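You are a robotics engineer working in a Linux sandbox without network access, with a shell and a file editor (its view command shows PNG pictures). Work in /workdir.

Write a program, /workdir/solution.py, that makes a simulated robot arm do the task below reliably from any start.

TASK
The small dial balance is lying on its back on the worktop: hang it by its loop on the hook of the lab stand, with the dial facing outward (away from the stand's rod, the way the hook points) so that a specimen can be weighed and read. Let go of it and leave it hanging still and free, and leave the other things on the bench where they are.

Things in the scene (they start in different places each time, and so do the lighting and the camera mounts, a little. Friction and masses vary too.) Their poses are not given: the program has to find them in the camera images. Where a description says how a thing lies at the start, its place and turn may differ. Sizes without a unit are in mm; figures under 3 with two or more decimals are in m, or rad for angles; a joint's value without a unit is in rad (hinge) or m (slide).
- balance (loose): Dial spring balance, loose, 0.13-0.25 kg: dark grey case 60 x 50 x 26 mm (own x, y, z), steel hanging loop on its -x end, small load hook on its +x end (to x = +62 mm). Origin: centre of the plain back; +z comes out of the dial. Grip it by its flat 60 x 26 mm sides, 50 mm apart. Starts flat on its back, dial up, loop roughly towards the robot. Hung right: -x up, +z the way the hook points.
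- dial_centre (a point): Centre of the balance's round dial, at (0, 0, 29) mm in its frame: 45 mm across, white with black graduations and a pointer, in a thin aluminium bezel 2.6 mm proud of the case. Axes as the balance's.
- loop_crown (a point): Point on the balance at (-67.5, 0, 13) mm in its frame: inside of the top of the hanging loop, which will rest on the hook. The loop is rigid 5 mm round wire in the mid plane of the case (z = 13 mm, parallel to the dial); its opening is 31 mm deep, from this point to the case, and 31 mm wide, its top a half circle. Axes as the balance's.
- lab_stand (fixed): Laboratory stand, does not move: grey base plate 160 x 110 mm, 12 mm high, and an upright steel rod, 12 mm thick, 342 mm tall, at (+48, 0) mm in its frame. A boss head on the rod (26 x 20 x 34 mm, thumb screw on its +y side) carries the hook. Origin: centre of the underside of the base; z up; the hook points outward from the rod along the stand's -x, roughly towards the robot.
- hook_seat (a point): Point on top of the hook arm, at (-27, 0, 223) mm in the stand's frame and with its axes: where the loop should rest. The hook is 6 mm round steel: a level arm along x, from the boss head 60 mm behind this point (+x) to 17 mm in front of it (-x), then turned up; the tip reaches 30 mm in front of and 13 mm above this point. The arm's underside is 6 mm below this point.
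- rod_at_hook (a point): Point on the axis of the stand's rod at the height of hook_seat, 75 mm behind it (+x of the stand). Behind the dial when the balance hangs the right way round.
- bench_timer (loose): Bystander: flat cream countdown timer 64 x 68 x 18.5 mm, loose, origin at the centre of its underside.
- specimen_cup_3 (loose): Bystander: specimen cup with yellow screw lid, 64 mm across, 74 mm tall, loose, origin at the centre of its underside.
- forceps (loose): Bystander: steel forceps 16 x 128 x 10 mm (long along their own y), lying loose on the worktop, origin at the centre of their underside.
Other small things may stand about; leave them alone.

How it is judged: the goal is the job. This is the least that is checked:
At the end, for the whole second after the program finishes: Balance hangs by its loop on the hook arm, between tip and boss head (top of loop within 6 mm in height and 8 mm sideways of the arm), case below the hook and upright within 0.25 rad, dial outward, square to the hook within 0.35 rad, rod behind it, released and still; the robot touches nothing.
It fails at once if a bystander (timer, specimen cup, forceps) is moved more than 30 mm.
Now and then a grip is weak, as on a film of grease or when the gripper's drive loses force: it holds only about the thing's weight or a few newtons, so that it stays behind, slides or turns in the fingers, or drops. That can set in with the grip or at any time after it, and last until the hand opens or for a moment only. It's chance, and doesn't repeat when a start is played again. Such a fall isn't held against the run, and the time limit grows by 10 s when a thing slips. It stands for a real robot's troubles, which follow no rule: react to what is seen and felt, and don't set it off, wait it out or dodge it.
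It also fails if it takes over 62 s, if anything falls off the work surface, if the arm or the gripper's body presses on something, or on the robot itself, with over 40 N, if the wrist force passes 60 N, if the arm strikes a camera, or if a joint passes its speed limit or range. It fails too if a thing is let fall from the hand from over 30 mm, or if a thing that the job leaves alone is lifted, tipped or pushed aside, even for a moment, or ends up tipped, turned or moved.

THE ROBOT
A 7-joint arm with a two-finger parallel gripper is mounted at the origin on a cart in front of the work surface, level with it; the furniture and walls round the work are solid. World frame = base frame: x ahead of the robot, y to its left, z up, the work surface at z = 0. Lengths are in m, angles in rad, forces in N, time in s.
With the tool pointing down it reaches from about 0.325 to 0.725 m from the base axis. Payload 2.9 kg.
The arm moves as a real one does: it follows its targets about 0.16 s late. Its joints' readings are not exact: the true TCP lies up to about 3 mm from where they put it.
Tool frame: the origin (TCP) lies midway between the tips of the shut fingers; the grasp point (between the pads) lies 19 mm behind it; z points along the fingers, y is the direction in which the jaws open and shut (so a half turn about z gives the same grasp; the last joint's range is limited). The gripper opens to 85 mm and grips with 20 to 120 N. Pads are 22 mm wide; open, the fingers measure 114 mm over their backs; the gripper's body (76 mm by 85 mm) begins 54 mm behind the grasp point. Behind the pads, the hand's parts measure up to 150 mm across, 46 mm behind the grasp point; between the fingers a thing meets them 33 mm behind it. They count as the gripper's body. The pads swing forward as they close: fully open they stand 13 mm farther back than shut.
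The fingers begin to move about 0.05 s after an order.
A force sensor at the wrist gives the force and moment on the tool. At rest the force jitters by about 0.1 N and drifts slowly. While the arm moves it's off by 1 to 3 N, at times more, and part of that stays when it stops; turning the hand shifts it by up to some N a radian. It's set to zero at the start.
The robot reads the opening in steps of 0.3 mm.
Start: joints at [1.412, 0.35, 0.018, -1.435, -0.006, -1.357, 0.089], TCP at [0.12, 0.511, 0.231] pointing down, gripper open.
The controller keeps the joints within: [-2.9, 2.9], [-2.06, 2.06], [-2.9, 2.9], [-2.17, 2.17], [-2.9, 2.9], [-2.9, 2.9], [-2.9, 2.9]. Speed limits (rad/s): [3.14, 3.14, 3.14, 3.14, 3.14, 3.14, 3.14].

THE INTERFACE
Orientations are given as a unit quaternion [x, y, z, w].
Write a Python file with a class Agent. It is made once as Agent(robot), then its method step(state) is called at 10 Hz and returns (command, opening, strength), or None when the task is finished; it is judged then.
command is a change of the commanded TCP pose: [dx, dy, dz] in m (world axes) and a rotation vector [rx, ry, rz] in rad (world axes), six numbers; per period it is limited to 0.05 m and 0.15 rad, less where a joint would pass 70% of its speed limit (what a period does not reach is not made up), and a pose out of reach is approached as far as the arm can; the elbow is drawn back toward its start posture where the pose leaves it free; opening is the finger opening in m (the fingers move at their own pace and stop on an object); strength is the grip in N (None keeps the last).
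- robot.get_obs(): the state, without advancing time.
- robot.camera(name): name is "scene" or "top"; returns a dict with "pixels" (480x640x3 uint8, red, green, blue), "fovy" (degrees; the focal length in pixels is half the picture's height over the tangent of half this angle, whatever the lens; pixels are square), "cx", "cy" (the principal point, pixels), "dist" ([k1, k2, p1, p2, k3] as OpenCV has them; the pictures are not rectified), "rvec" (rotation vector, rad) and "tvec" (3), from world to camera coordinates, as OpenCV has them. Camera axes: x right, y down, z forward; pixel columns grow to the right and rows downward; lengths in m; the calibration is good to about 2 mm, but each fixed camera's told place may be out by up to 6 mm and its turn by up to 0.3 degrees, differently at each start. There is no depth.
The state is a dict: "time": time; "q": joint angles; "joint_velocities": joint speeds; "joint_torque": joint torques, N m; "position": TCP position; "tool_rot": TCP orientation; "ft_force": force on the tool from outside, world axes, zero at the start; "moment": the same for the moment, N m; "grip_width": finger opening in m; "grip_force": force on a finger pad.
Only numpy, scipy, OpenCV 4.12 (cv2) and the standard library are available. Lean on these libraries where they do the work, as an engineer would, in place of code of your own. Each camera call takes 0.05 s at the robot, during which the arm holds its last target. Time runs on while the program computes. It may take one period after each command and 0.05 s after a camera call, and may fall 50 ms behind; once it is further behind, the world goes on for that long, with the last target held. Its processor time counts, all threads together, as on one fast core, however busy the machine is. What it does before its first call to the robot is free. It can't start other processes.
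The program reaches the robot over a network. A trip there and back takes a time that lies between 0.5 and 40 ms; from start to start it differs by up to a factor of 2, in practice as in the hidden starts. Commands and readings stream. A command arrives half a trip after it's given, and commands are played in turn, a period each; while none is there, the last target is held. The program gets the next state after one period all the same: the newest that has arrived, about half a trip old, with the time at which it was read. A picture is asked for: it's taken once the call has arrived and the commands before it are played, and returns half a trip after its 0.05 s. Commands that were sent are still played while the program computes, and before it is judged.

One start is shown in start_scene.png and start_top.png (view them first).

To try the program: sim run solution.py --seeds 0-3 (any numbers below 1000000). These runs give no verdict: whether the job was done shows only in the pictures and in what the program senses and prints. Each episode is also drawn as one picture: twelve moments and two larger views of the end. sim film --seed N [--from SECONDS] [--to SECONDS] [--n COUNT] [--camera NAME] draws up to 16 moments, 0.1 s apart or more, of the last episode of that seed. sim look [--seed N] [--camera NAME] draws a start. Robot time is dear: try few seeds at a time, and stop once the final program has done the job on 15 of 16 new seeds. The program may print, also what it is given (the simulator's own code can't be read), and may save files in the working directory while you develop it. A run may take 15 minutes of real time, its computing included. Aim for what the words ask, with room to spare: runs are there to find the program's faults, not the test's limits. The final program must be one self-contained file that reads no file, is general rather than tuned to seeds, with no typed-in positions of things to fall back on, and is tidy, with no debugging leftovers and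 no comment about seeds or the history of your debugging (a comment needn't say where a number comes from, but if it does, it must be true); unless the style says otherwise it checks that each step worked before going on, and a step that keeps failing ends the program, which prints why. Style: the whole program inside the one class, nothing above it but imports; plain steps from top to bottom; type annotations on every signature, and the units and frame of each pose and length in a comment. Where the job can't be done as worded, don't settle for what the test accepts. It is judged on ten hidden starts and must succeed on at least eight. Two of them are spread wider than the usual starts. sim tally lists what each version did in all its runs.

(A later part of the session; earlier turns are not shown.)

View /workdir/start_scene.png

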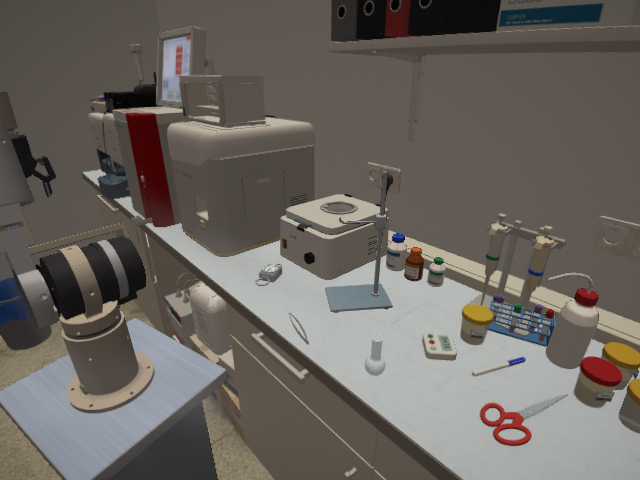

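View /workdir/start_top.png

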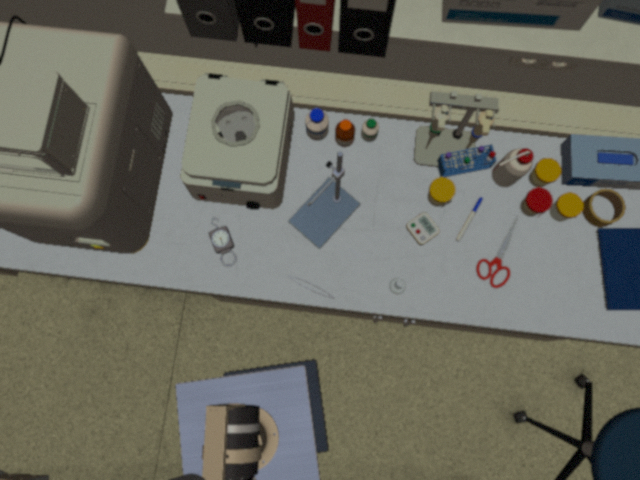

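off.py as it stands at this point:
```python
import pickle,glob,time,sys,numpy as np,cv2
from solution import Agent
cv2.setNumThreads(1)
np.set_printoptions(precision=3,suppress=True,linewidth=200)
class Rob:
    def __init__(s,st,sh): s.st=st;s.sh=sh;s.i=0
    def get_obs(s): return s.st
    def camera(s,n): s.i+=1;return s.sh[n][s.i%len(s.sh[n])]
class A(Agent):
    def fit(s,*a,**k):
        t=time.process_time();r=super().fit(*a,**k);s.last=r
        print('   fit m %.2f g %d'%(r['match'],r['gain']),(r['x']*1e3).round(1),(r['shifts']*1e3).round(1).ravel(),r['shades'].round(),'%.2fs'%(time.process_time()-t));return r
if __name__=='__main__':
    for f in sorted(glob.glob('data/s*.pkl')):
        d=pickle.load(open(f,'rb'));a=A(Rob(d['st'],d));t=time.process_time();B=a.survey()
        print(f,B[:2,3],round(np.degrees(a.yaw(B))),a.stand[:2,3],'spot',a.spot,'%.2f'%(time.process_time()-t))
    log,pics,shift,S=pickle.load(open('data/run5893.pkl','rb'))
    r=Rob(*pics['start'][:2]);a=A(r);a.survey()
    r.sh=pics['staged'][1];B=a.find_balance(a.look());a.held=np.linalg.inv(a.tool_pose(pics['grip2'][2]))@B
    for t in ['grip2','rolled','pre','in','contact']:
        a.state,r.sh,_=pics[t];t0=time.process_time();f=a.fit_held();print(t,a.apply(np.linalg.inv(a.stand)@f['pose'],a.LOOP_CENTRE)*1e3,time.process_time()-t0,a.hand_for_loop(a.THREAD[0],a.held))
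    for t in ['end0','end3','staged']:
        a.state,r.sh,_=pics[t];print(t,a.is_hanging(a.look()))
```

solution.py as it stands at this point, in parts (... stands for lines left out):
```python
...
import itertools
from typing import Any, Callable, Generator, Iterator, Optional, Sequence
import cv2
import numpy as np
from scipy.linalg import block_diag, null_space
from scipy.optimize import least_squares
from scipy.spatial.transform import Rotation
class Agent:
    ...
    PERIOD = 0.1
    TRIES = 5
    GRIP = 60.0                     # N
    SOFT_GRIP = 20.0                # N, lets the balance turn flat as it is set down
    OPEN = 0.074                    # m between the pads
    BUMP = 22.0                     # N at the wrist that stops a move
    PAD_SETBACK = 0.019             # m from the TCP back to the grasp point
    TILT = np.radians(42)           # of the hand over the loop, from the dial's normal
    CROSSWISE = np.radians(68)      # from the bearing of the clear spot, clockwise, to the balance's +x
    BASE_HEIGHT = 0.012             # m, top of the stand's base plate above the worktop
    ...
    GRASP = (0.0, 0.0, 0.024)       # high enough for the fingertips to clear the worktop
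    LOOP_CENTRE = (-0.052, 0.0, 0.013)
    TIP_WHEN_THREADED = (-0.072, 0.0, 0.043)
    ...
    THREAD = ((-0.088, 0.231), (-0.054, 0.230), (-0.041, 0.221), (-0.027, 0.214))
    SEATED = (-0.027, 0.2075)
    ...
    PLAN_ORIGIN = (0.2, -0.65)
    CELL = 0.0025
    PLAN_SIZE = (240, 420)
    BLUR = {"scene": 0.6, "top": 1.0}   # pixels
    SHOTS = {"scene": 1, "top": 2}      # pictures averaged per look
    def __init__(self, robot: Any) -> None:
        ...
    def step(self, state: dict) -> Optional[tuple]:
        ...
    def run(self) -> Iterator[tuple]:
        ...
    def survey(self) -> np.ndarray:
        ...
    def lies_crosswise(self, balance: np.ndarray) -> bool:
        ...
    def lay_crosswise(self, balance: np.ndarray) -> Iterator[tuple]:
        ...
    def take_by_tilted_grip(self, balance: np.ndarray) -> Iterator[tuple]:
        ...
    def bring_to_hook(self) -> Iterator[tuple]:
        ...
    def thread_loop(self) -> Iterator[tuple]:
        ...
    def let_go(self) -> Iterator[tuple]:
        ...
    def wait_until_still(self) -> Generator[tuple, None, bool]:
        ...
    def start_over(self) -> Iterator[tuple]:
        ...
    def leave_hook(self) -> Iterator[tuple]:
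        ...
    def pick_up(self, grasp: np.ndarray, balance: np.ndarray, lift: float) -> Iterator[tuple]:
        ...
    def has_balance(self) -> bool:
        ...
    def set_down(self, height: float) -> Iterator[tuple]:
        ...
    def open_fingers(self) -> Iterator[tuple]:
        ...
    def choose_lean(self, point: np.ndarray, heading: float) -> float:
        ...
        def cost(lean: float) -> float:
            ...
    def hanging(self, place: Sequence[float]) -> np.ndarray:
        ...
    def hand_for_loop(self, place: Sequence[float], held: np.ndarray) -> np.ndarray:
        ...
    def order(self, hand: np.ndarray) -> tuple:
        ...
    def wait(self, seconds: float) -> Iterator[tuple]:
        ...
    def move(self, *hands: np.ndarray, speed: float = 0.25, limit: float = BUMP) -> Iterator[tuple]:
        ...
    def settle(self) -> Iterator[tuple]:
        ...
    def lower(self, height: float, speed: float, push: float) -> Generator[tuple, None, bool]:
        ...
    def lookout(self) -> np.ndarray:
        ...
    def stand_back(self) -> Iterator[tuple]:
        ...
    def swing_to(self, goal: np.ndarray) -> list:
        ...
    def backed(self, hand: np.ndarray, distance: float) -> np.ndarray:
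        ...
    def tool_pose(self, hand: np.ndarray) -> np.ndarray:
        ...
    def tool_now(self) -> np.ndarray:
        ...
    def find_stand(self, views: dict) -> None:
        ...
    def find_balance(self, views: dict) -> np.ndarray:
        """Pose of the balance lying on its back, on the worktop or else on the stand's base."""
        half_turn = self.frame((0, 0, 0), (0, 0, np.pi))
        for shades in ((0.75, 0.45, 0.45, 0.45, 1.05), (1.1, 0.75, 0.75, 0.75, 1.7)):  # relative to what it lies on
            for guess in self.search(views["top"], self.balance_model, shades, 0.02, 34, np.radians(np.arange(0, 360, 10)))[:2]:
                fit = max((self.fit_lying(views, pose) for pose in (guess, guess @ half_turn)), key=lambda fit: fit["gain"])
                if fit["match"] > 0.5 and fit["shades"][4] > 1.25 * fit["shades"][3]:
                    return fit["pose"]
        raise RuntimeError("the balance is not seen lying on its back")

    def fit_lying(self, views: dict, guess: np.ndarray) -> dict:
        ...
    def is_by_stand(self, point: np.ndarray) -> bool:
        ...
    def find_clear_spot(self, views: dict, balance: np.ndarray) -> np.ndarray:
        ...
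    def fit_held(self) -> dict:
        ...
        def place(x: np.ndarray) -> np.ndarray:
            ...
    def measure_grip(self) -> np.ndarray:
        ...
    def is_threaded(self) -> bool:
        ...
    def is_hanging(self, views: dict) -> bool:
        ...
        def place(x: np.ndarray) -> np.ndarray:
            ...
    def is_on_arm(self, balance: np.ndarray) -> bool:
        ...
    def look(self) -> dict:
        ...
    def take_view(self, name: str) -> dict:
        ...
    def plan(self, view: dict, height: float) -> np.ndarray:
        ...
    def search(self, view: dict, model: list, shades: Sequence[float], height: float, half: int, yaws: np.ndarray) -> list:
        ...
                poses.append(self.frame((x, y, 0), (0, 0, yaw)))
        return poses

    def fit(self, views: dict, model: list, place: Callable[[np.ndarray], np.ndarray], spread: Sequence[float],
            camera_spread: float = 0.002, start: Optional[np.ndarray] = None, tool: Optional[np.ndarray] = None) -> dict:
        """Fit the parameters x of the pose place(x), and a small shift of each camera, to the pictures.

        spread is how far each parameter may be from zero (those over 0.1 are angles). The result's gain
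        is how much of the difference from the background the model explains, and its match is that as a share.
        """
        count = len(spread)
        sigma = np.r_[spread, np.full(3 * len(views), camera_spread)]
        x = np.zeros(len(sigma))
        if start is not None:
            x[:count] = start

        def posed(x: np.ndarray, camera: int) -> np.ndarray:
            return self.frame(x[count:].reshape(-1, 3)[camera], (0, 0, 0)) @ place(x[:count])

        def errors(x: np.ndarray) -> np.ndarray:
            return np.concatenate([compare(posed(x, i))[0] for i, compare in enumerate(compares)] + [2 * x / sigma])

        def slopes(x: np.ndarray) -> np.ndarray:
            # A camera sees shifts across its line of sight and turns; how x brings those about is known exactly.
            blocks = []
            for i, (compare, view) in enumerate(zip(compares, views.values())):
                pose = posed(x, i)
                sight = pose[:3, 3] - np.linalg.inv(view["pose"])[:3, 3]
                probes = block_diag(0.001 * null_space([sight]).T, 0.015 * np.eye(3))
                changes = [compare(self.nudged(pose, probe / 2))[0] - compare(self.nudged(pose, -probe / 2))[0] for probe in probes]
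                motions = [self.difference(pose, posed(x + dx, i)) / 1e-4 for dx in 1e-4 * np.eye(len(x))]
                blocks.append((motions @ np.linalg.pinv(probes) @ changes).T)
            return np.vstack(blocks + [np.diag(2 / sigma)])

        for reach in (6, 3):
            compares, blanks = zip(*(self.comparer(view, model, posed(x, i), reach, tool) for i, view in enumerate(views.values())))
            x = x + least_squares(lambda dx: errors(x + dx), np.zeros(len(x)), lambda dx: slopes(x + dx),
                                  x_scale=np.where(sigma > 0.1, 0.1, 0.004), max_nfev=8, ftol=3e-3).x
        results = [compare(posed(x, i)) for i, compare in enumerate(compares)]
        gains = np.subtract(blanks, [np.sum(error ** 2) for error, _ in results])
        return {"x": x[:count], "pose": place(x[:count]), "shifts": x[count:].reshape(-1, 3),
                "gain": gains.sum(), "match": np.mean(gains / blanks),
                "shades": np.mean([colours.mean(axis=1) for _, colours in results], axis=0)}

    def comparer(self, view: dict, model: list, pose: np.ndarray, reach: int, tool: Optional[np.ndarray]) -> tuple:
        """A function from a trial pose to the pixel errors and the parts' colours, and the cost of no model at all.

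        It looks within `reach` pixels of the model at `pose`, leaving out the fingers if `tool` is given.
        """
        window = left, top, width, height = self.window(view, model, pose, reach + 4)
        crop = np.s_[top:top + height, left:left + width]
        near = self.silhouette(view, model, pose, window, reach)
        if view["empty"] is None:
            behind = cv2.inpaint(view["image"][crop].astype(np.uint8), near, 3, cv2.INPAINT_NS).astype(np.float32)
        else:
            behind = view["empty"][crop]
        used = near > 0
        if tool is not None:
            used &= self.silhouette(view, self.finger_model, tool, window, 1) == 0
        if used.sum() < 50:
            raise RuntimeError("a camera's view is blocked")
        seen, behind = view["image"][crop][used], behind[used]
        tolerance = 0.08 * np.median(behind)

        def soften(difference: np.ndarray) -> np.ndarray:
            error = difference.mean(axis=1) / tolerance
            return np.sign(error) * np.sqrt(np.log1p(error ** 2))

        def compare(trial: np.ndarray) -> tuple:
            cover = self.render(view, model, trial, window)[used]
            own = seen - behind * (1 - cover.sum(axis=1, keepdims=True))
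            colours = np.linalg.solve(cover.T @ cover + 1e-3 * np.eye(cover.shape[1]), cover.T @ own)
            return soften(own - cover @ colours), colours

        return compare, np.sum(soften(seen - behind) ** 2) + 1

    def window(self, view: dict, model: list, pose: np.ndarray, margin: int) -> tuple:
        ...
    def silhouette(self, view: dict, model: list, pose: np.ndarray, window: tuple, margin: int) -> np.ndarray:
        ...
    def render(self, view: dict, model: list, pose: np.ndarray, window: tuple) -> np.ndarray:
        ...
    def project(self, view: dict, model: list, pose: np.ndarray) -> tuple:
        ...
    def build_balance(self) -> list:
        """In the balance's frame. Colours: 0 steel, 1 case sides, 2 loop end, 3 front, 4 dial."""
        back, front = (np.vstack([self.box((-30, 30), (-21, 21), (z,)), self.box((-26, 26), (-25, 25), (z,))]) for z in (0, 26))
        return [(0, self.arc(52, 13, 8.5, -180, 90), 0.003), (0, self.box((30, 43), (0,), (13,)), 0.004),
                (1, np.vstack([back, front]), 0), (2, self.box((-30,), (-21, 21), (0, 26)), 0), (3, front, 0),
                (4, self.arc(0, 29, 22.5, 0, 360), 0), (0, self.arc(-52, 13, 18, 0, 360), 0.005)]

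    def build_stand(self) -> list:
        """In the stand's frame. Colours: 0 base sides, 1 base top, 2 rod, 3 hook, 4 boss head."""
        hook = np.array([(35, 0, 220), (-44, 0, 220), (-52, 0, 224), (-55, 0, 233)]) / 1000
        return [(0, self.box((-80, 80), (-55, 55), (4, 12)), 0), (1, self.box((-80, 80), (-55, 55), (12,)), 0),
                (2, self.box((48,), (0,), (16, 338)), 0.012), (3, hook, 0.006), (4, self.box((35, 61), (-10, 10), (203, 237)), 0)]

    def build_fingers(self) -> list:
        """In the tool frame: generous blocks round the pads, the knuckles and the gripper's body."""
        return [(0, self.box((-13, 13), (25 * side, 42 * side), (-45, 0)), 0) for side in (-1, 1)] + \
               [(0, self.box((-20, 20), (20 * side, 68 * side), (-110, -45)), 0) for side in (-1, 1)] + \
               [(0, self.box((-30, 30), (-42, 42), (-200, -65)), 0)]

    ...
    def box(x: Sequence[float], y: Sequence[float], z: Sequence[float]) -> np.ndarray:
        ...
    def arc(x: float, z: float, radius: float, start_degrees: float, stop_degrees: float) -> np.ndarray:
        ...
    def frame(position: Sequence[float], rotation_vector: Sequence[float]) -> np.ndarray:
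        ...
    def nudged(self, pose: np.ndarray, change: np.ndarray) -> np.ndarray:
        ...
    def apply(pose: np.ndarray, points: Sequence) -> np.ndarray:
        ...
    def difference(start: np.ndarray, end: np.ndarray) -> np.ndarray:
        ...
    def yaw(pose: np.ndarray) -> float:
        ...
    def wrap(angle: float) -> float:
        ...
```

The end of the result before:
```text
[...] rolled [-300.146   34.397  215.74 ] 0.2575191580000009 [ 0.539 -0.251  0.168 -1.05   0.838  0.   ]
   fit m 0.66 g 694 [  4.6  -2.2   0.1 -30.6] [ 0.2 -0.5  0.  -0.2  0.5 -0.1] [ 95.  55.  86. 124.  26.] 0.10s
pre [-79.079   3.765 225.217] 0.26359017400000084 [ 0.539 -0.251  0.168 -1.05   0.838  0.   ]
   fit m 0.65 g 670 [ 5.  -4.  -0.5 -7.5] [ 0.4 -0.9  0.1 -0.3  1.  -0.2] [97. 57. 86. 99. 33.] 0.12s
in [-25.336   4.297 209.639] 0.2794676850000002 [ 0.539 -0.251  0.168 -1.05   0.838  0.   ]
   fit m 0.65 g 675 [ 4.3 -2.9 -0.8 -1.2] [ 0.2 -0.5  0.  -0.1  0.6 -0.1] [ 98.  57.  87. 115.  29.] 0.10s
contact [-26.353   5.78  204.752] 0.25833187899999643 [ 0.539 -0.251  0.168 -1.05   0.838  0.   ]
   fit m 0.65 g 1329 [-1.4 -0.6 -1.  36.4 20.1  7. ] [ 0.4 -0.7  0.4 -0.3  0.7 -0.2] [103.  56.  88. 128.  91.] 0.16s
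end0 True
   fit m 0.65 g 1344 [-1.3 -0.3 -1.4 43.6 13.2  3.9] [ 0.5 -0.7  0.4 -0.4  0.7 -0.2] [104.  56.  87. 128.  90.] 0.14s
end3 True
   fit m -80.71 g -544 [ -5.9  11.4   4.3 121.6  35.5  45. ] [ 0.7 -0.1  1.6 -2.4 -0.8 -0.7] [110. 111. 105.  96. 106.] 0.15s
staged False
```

```bash
cd /workdir; cat > ov.py <<'E'
from off import *
def overlay(a,view,model,pose,size,z,tool=None):
    uv,_=a.project(view,model,pose);c=((uv.min(0)+uv.max(0))/2).astype(int)-size//2
    im=cv2.resize(view['image'][c[1]:c[1]+size,c[0]:c[0]+size],None,fx=z,fy=z,interpolation=cv2.INTER_CUBIC).clip(0,255)
    im=(im*240/np.percentile(im,99)).clip(0,255).astype(np.uint8)
    for m,P,col in [(model,pose,(255,0,0)),(a.stand_model[2:],a.stand,(0,0,255))]+([(a.finger_model,tool,(0,255,0))] if tool is not None else []):
      for part in m:
        u=np.int32(((a.project(view,[part],P)[0]-c+.5)*z-.5)*16);w=part[2]
        cv2.polylines(im,[u if w else cv2.convexHull(u)],not w,col,1,cv2.LINE_AA,4)
    return im
if __name__=='__main__':
    log,pics,shift,S=pickle.load(open('data/run5893.pkl','rb'))
    r=Rob(*pics['start'][:2]);a=A(r);a.survey()
    r.sh=pics['staged'][1];B=a.find_balance(a.look());a.held=np.linalg.inv(a.tool_pose(pics['grip2'][2]))@B
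    ims=[]
    for t in ['pre','contact','end3']:
        a.state,r.sh,_=pics[t]
        if t[0]=='e': a.is_hanging(a.look())
        else: a.fit_held()
        ims.append(np.vstack([overlay(a,v,a.balance_model,a.last['pose'],75,8,a.tool_now()) for v in a.look().values()]))
    cv2.imwrite('a.png',np.hstack(ims)[...,::-1])
E
python3 ov.py
```

View /workdir/a.png

```text
   fit m 0.84 g 11952 [ 0.1  0.7 -2.9] [-0.1 -1.  -0.8  0.1  1.  -0.1] [ 94. 114.  75. 104. 107.] 1.09s
   fit m 0.68 g 1651 [ 2.1  1.4 15.5] [-0.2  2.3  3.1  0.2 -2.3 -0.4] [119.  80.  68. 107. 168.] 0.34s
   fit m 0.68 g 1649 [-2.7 -1.4  9.3] [ 0.3  2.5  4.2 -0.3 -2.5 -0.6] [166.  73.  24. 113. 165.] 0.39s
   fit m 0.70 g 1849 [ -1.    0.7 -37.2] [-0.3  1.6  1.5  0.3 -1.6 -0.1] [115.  78.  76.  97. 175.] 0.28s
   fit m 0.62 g 1591 [  1.   -0.9 -22.4] [-0.1  1.6  1.8  0.2 -1.6 -0.2] [151.  74. 118.  98. 175.] 0.28s
   fit m 0.66 g 694 [  4.6  -2.2   0.1 -30.6] [ 0.2 -0.5  0.  -0.2  0.5 -0.1] [ 95.  55.  86. 124.  26.] 0.27s
   fit m 0.65 g 675 [ 4.3 -2.9 -0.8 -1.2] [ 0.2 -0.5  0.  -0.1  0.6 -0.1] [ 98.  57.  87. 115.  29.] 0.29s
   fit m 0.65 g 1344 [-1.3 -0.3 -1.4 43.6 13.2  3.9] [ 0.5 -0.7  0.4 -0.4  0.7 -0.2] [104.  56.  87. 128.  90.] 0.43s
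```

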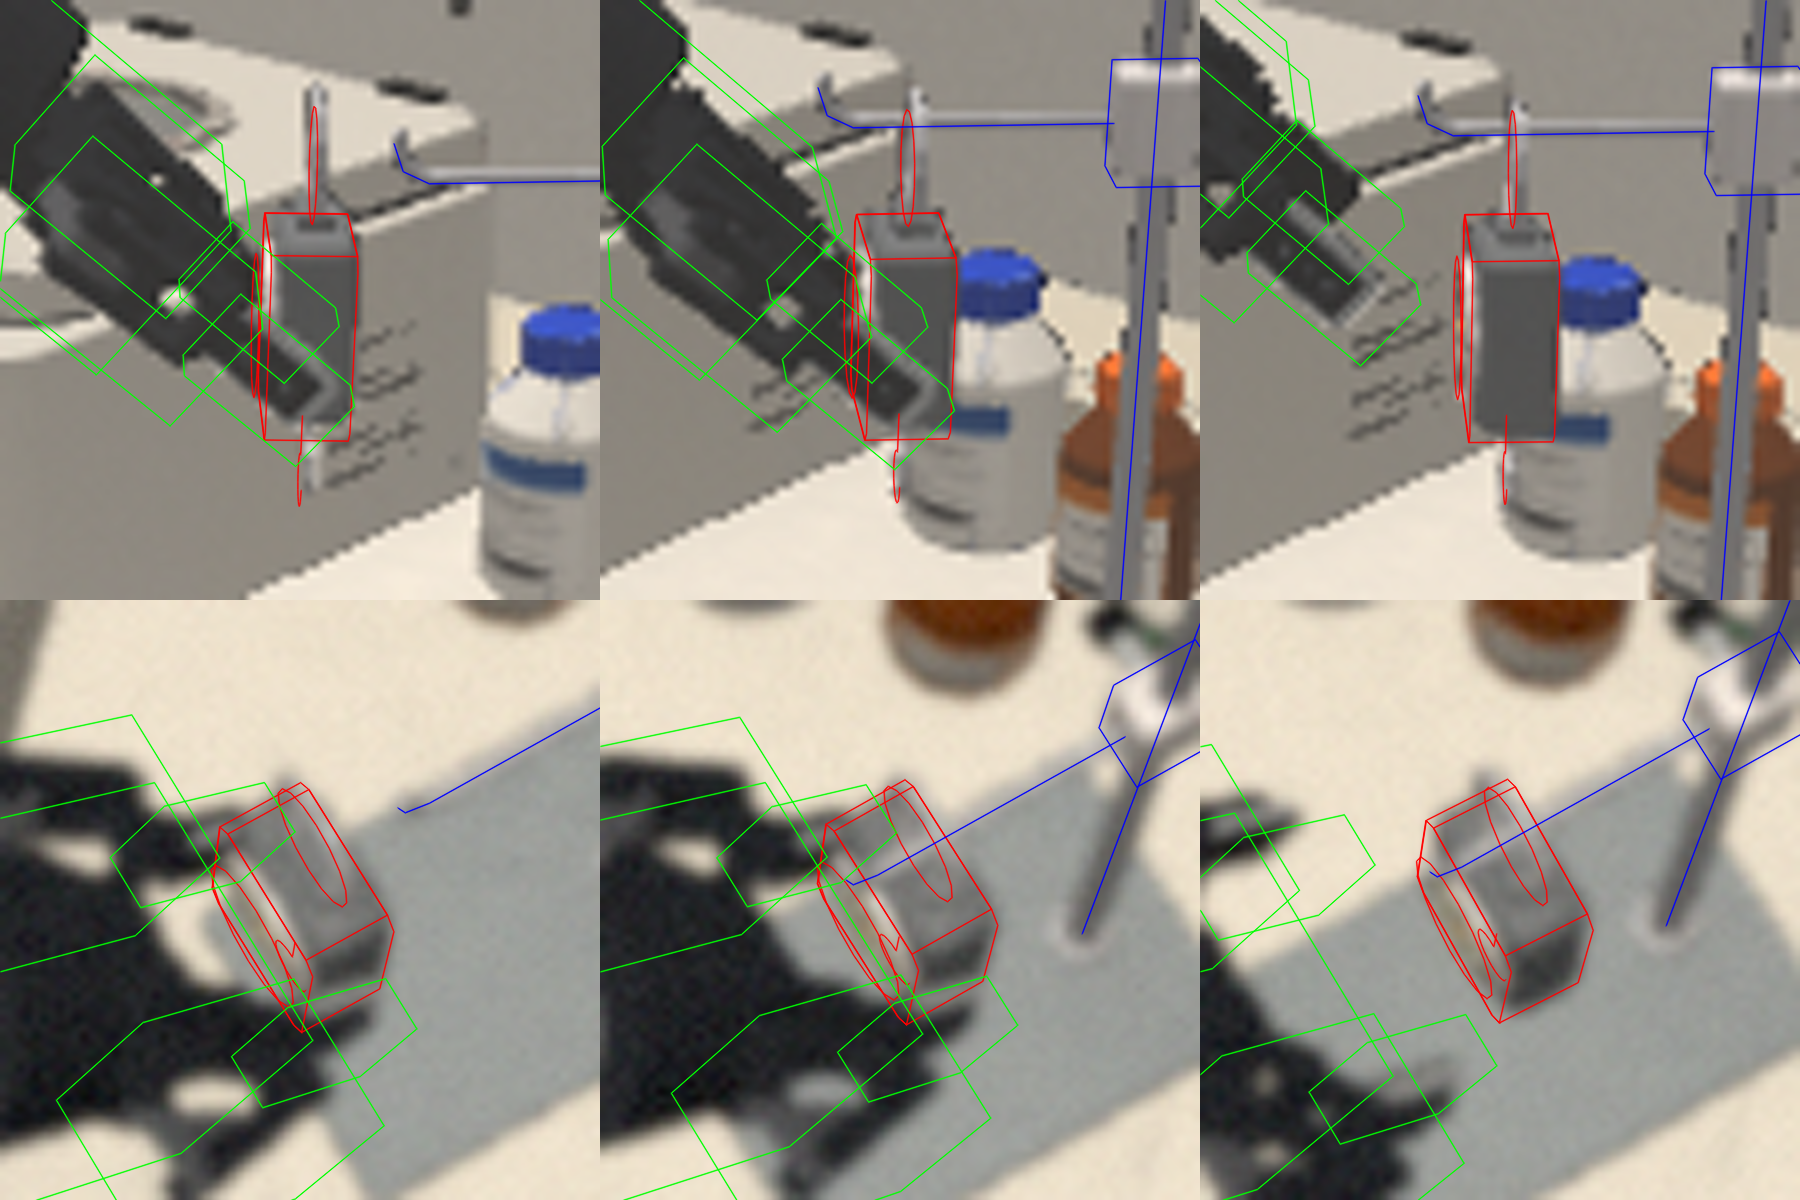

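```bash
cd /workdir; python3 - <<'E'
s=open('solution.py').read()
def rep(a,b):
    global s
    assert s.count(a)==1,a
    s=s.replace(a,b)
a=s.index("        back, front = (np.vstack");b=s.index("    def build_stand")
s=s[:a]+'''        case = np.vstack([self.box((-x, x), (-y, y), (0, 26)) for x, y in ((30, 19), (28, 23), (24, 25))])  # rounded corners
        dial = np.vstack([self.arc(0, z, 22.5, 0, 360) for z in (26, 29)])
        return [(0, self.arc(52, 13, 8.5, -180, 90), 0.003), (0, self.box((30, 43), (0,), (13,)), 0.004),
                (1, case, 0), (2, case[case[:, 0] < -0.025], 0), (3, case[case[:, 2] > 0], 0), (4, dial, 0),
                (0, self.arc(-52, 13, 18, 0, 360), 0.005)]

'''+s[b:]
rep("self.box((-13, 13), (25 * side, 42 * side), (-45, 0))","self.box((-11, 11), (26 * side, 38 * side), (-45, -6))")
rep("generous blocks","blocks")
rep('''            return soften(own - cover @ colours), colours
''','''            shades = colours.mean(axis=1) * cover.sum(axis=0) / (cover.T @ behind.mean(axis=1) + 1e-3)
            return soften(own - cover @ colours), shades
''')
rep("the pixel errors and the parts' colours, and the cost of no model at all.","the pixel errors and the parts' shades, and the cost of no model at all.")
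rep('''        gains = np.subtract(blanks, [np.sum(error ** 2) for error, _ in results])
''','')
rep('''"gain": gains.sum(), "match": np.mean(gains / blanks),''','''"match": np.mean([1 - np.sum(error ** 2) / blank for (error, _), blank in zip(results, blanks)]),''')
rep('np.mean([colours.mean(axis=1) for _, colours in results], axis=0)','np.mean([shades for _, shades in results], axis=0)')
rep('''The result's gain
        is how much of the difference from the background the model explains, and its match is that as a share.''','''The result's match
        is the share of the difference from the background that the model explains, and its shades are each
        colour's brightness over that of the background.''')
rep('''                fit = max((self.fit_lying(views, pose) for pose in (guess, guess @ half_turn)), key=lambda fit: fit["gain"])
''','''                # The case is symmetric: the loop is at the end where the steel stands out from the background.
                fits = [self.fit_lying(views, pose) for pose in (guess, guess @ half_turn)]
                fit = max(fits, key=lambda fit: abs(fit["shades"][0] - 1))
''')
open('solution.py','w').write(s)
E
sed -i "s/'   fit m %.2f g %d'%(r\['match'\],r\['gain'\])/'   fit m %.2f'%r['match']/; s/r\['shades'\].round()/r['shades'].round(2)/" off.py
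OMP_NUM_THREADS=1 OPENBLAS_NUM_THREADS=1 python3 off.py > o.txt; head -96 o.txt | sed 's/\[[^]]*\] \[[^]]*\] \[/[/' | awk 'NR%4!=1' | paste - - - | cut -c1-200; tail -n +97 o.txt
```

```text
   fit m 0.70 [0.77 0.41 0.41 0.77 1.32] 0.21s	   fit m 0.69 [1.33 0.45 0.14 0.74 1.28] 0.19s	data/s000.pkl [0.545 0.1  ] -149 [ 0.588 -0.337] spot [ 0.45  -0.088 -1.379] 1.67
   fit m 0.73 [0.69 0.48 0.41 0.61 0.96] 0.16s	   fit m 0.65 [1.07 0.45 0.43 0.62 0.98] 0.13s	data/s001.pkl [0.495 0.03 ] 12 [ 0.548 -0.345] spot [ 0.438 -0.175 -1.567] 1.83
   fit m 0.72 [0.67 0.31 0.4  0.64 0.91] 0.14s	   fit m 0.66 [0.99 0.33 0.01 0.7  0.93] 0.18s	data/s002.pkl [0.491 0.053] -2 [ 0.575 -0.343] spot [ 0.455 -0.047 -1.291] 1.63
   fit m 0.68 [0.68 0.39 0.3  0.64 1.01] 0.21s	   fit m 0.61 [0.99 0.39 0.14 0.68 1.04] 0.18s	data/s003.pkl [0.447 0.024] -28 [ 0.517 -0.291] spot [ 0.44 -0.1  -1.41] 1.78
   fit m 0.71 [0.7  0.4  0.4  0.67 1.02] 0.16s	   fit m 0.62 [1.09 0.42 0.14 0.7  1.04] 0.16s	data/s004.pkl [0.496 0.033] -12 [ 0.56  -0.343] spot [ 0.443 -0.088 -1.382] 1.61
   fit m 0.70 [0.69 0.41 0.31 0.68 0.95] 0.19s	   fit m 0.61 [0.99 0.39 0.22 0.73 0.97] 0.21s	data/s005.pkl [ 0.453 -0.065] -37 [ 0.488 -0.257] spot [ 0.445 -0.052 -1.304] 1.63
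   fit m 0.72 [0.72 0.42 0.46 0.67 0.91] 0.26s	   fit m 0.66 [1.08 0.44 0.3  0.7  0.93] 0.27s	data/s006.pkl [0.532 0.078] 7 [ 0.562 -0.303] spot [ 0.443 -0.115 -1.441] 1.84
   fit m 0.73 [0.68 0.38 0.45 0.65 1.03] 0.19s	   fit m 0.66 [ 1.01  0.45 -0.54  0.67  1.05] 0.19s	data/s007.pkl [0.469 0.051] 13 [ 0.529 -0.275] spot [ 0.453 -0.03  -1.253] 1.61
   fit m 0.71 [0.84 0.41 0.44 0.86 1.11] 0.20s	   fit m 0.65 [ 1.12  0.44 -0.66  0.84  1.11] 0.23s	data/s008.pkl [ 0.49  -0.141] -24 [ 0.546 -0.363] spot [ 0.455 -0.027 -1.247] 1.78
   fit m 0.66 [0.69 0.35 0.47 0.63 1.03] 0.18s	   fit m 0.61 [1.05 0.5  0.   0.62 1.02] 0.13s	data/s009.pkl [0.518 0.062] 42 [ 0.552 -0.315] spot [ 0.46  -0.03  -1.252] 1.62
   fit m 0.75 [0.73 0.54 0.54 0.65 0.94] 0.16s	   fit m 0.69 [ 1.09  0.56 -0.83  0.65  0.95] 0.16s	data/s010.pkl [ 0.47  -0.197] 35 [ 0.564 -0.365] spot [ 0.468 -0.008 -1.203] 1.70
   fit m 0.69 [0.75 0.38 0.32 0.65 0.98] 0.14s	   fit m 0.63 [1.04 0.33 0.01 0.68 0.99] 0.14s	data/s011.pkl [0.473 0.001] -10 [ 0.511 -0.415] spot [ 0.445 -0.037 -1.271] 1.83
   fit m 0.70 [0.76 0.36 0.29 0.65 1.02] 0.14s	   fit m 0.66 [0.99 0.34 0.21 0.67 1.03] 0.18s	data/s012.pkl [0.484 0.019] -16 [ 0.542 -0.305] spot [ 0.448 -0.065 -1.331] 1.68
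   fit m 0.71 [0.73 0.45 0.34 0.6  0.93] 0.17s	   fit m 0.65 [0.96 0.44 0.37 0.62 0.94] 0.19s	data/s013.pkl [0.473 0.084] -44 [ 0.566 -0.323] spot [ 0.453 -0.113 -1.431] 1.78
   fit m 0.67 [0.74 0.54 0.53 0.66 1.22] 0.15s	   fit m 0.67 [ 1.33  0.55 -0.24  0.62  1.14] 0.16s	data/s014.pkl [0.543 0.109] -139 [ 0.575 -0.335] spot [ 0.45  -0.042 -1.281] 1.82
   fit m 0.68 [0.77 0.37 0.47 0.7  1.01] 0.20s	   fit m 0.63 [1.02 0.48 0.18 0.73 1.03] 0.20s	data/s015.pkl [ 0.445 -0.213] -7 [ 0.495 -0.362] spot [ 0.45  -0.057 -1.314] 1.89
   fit m 0.67 [0.7  0.53 0.41 0.6  0.96] 0.17s	   fit m 0.62 [1.05 0.44 0.07 0.61 0.96] 0.15s	data/s016.pkl [ 0.458 -0.086] 34 [ 0.519 -0.302] spot [ 0.432 -0.1   -1.414] 1.80
   fit m 0.70 [0.7  0.44 0.47 0.62 0.97] 0.17s	   fit m 0.65 [1.03 0.47 0.13 0.65 0.98] 0.25s	data/s017.pkl [ 0.452 -0.077] 22 [ 0.539 -0.373] spot [ 0.44  -0.068 -1.339] 1.80
   fit m 0.72 [0.7  0.46 0.49 0.63 0.92] 0.15s	   fit m 0.68 [1.04 0.5  0.14 0.64 0.92] 0.14s	data/s018.pkl [0.513 0.052] 27 [ 0.493 -0.27 ] spot [ 0.445 -0.073 -1.348] 1.76
   fit m 0.68 [0.83 0.4  0.41 0.84 1.45] 0.19s	   fit m 0.68 [1.19 0.42 0.03 0.86 1.47] 0.15s	data/s019.pkl [0.457 0.141] -170 [ 0.521 -0.326] spot [ 0.458 -0.02  -1.231] 1.82
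   fit m 0.66 [0.86 0.41 0.53 0.65 1.12] 0.15s	   fit m 0.65 [1.13 0.55 0.03 0.59 1.16] 0.14s	data/s020.pkl [ 0.499 -0.072] 49 [ 0.577 -0.29 ] spot [ 0.443 -0.108 -1.425] 1.75
   fit m 0.70 [0.65 0.44 0.03 0.62 0.99] 0.15s	   fit m 0.61 [0.99 0.42 0.4  0.65 1.01] 0.17s	data/s021.pkl [0.483 0.036] -41 [ 0.547 -0.371] spot [ 0.453 -0.088 -1.378] 1.64
   fit m 0.71 [0.78 0.36 0.42 0.67 1.07] 0.21s	   fit m 0.69 [ 1.    0.43 -0.28  0.66  1.08] 0.13s	data/s022.pkl [0.501 0.073] 12 [ 0.536 -0.257] spot [ 0.445 -0.057 -1.315] 1.80
   fit m 0.72 [0.69 0.39 0.37 0.66 0.99] 0.15s	   fit m 0.62 [1.   0.39 0.32 0.68 1.01] 0.18s	data/s023.pkl [0.475 0.091] -22 [ 0.529 -0.384] spot [ 0.45  -0.062 -1.325] 1.72
   fit m 0.84 [ 0.1  0.7 -2.9] [-0.1 -1.  -0.8  0.1  1.  -0.1] [0.6  0.72 0.64 0.82 0.91] 0.33s
   fit m 0.68 [0.6 2.9 6.6] [-0.   2.4  3.5  0.  -2.4 -0.5] [0.77 0.4  0.42 0.74 1.31] 0.17s
   fit m 0.69 [-1.1 -2.8 12.8] [ 0.2  2.4  4.  -0.2 -2.4 -0.6] [1.33 0.44 0.14 0.74 1.31] 0.17s
   fit m 0.71 [ -1.3   1.2 -46.7] [-0.4  1.9  1.8  0.4 -1.9 -0.1] [0.72 0.45 0.4  0.59 1.05] 0.15s
   fit m 0.64 [  1.1  -1.8 -39.3] [ 0.2  2.1  2.7 -0.2 -2.1 -0.3] [0.91 0.43 0.43 0.62 1.06] 0.15s
   fit m 0.75 [ 1.6  1.1  6.  30.8] [-1.1  1.2 -0.   1.1 -1.2  0.1] [0.74 0.39 0.25 0.61 0.55] 0.14s
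grip2 [-375.594   38.469   20.492] 0.31357084100000066 [ 0.539 -0.251  0.168 -1.05   0.838  0.   ]
   fit m 0.73 [ -1.6  -2.3  -1.  -27.4] [-0.7  0.8 -0.1  0.8 -0.8  0.1] [0.89 0.47 0.63 1.82 0.66] 0.14s
rolled [-299.987   37.1    215.496] 0.31775697399999814 [ 0.539 -0.251  0.168 -1.05   0.838  0.   ]
   fit m 0.71 [  1.1  -3.1   0.2 -34.7] [ 0.2 -0.5  0.1 -0.1  0.5 -0.1] [0.74 0.52 0.77 1.22 1.79] 0.10s
pre [-79.016   3.752 228.963] 0.2682871769999977 [ 0.539 -0.251  0.168 -1.05   0.838  0.   ]
   fit m 0.71 [  2.6  -4.6  -0.6 -11.8] [ 0.4 -0.9  0.1 -0.2  1.  -0.2] [0.83 0.46 0.79 0.85 1.72] 0.13s
in [-25.05    4.028 212.324] 0.30158011200000345 [ 0.539 -0.251  0.168 -1.05   0.838  0.   ]
   fit m 0.70 [ 2.1 -3.1 -0.7 -3.7] [ 0.3 -0.6  0.1 -0.1  0.6 -0.1] [0.83 0.45 0.76 1.08 1.24] 0.10s
contact [-26.257   5.151 207.222] 0.27407621100000057 [ 0.539 -0.251  0.168 -1.05   0.838  0.   ]
   fit m 0.68 [-1.2 -2.3 -1.7 38.4  6.1 41.5] [ 0.5 -0.9  0.4 -0.2  1.1 -0.2] [0.89 0.47 0.75 1.03 1.04] 0.16s
end0 True
   fit m 0.68 [-0.9 -2.6 -2.  47.2  1.3 48.7] [ 0.6 -1.1  0.3 -0.2  1.2 -0.2] [0.89 0.48 0.75 1.03 1.05] 0.18s
end3 True
   fit m -31.61 [-8.6 12.7 11.4 96.3 33.8 23.6] [ 0.5  0.8  1.9 -2.3 -1.7 -0.6] [0.99 1.   1.   0.97 0.98] 0.26s
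staged False
```

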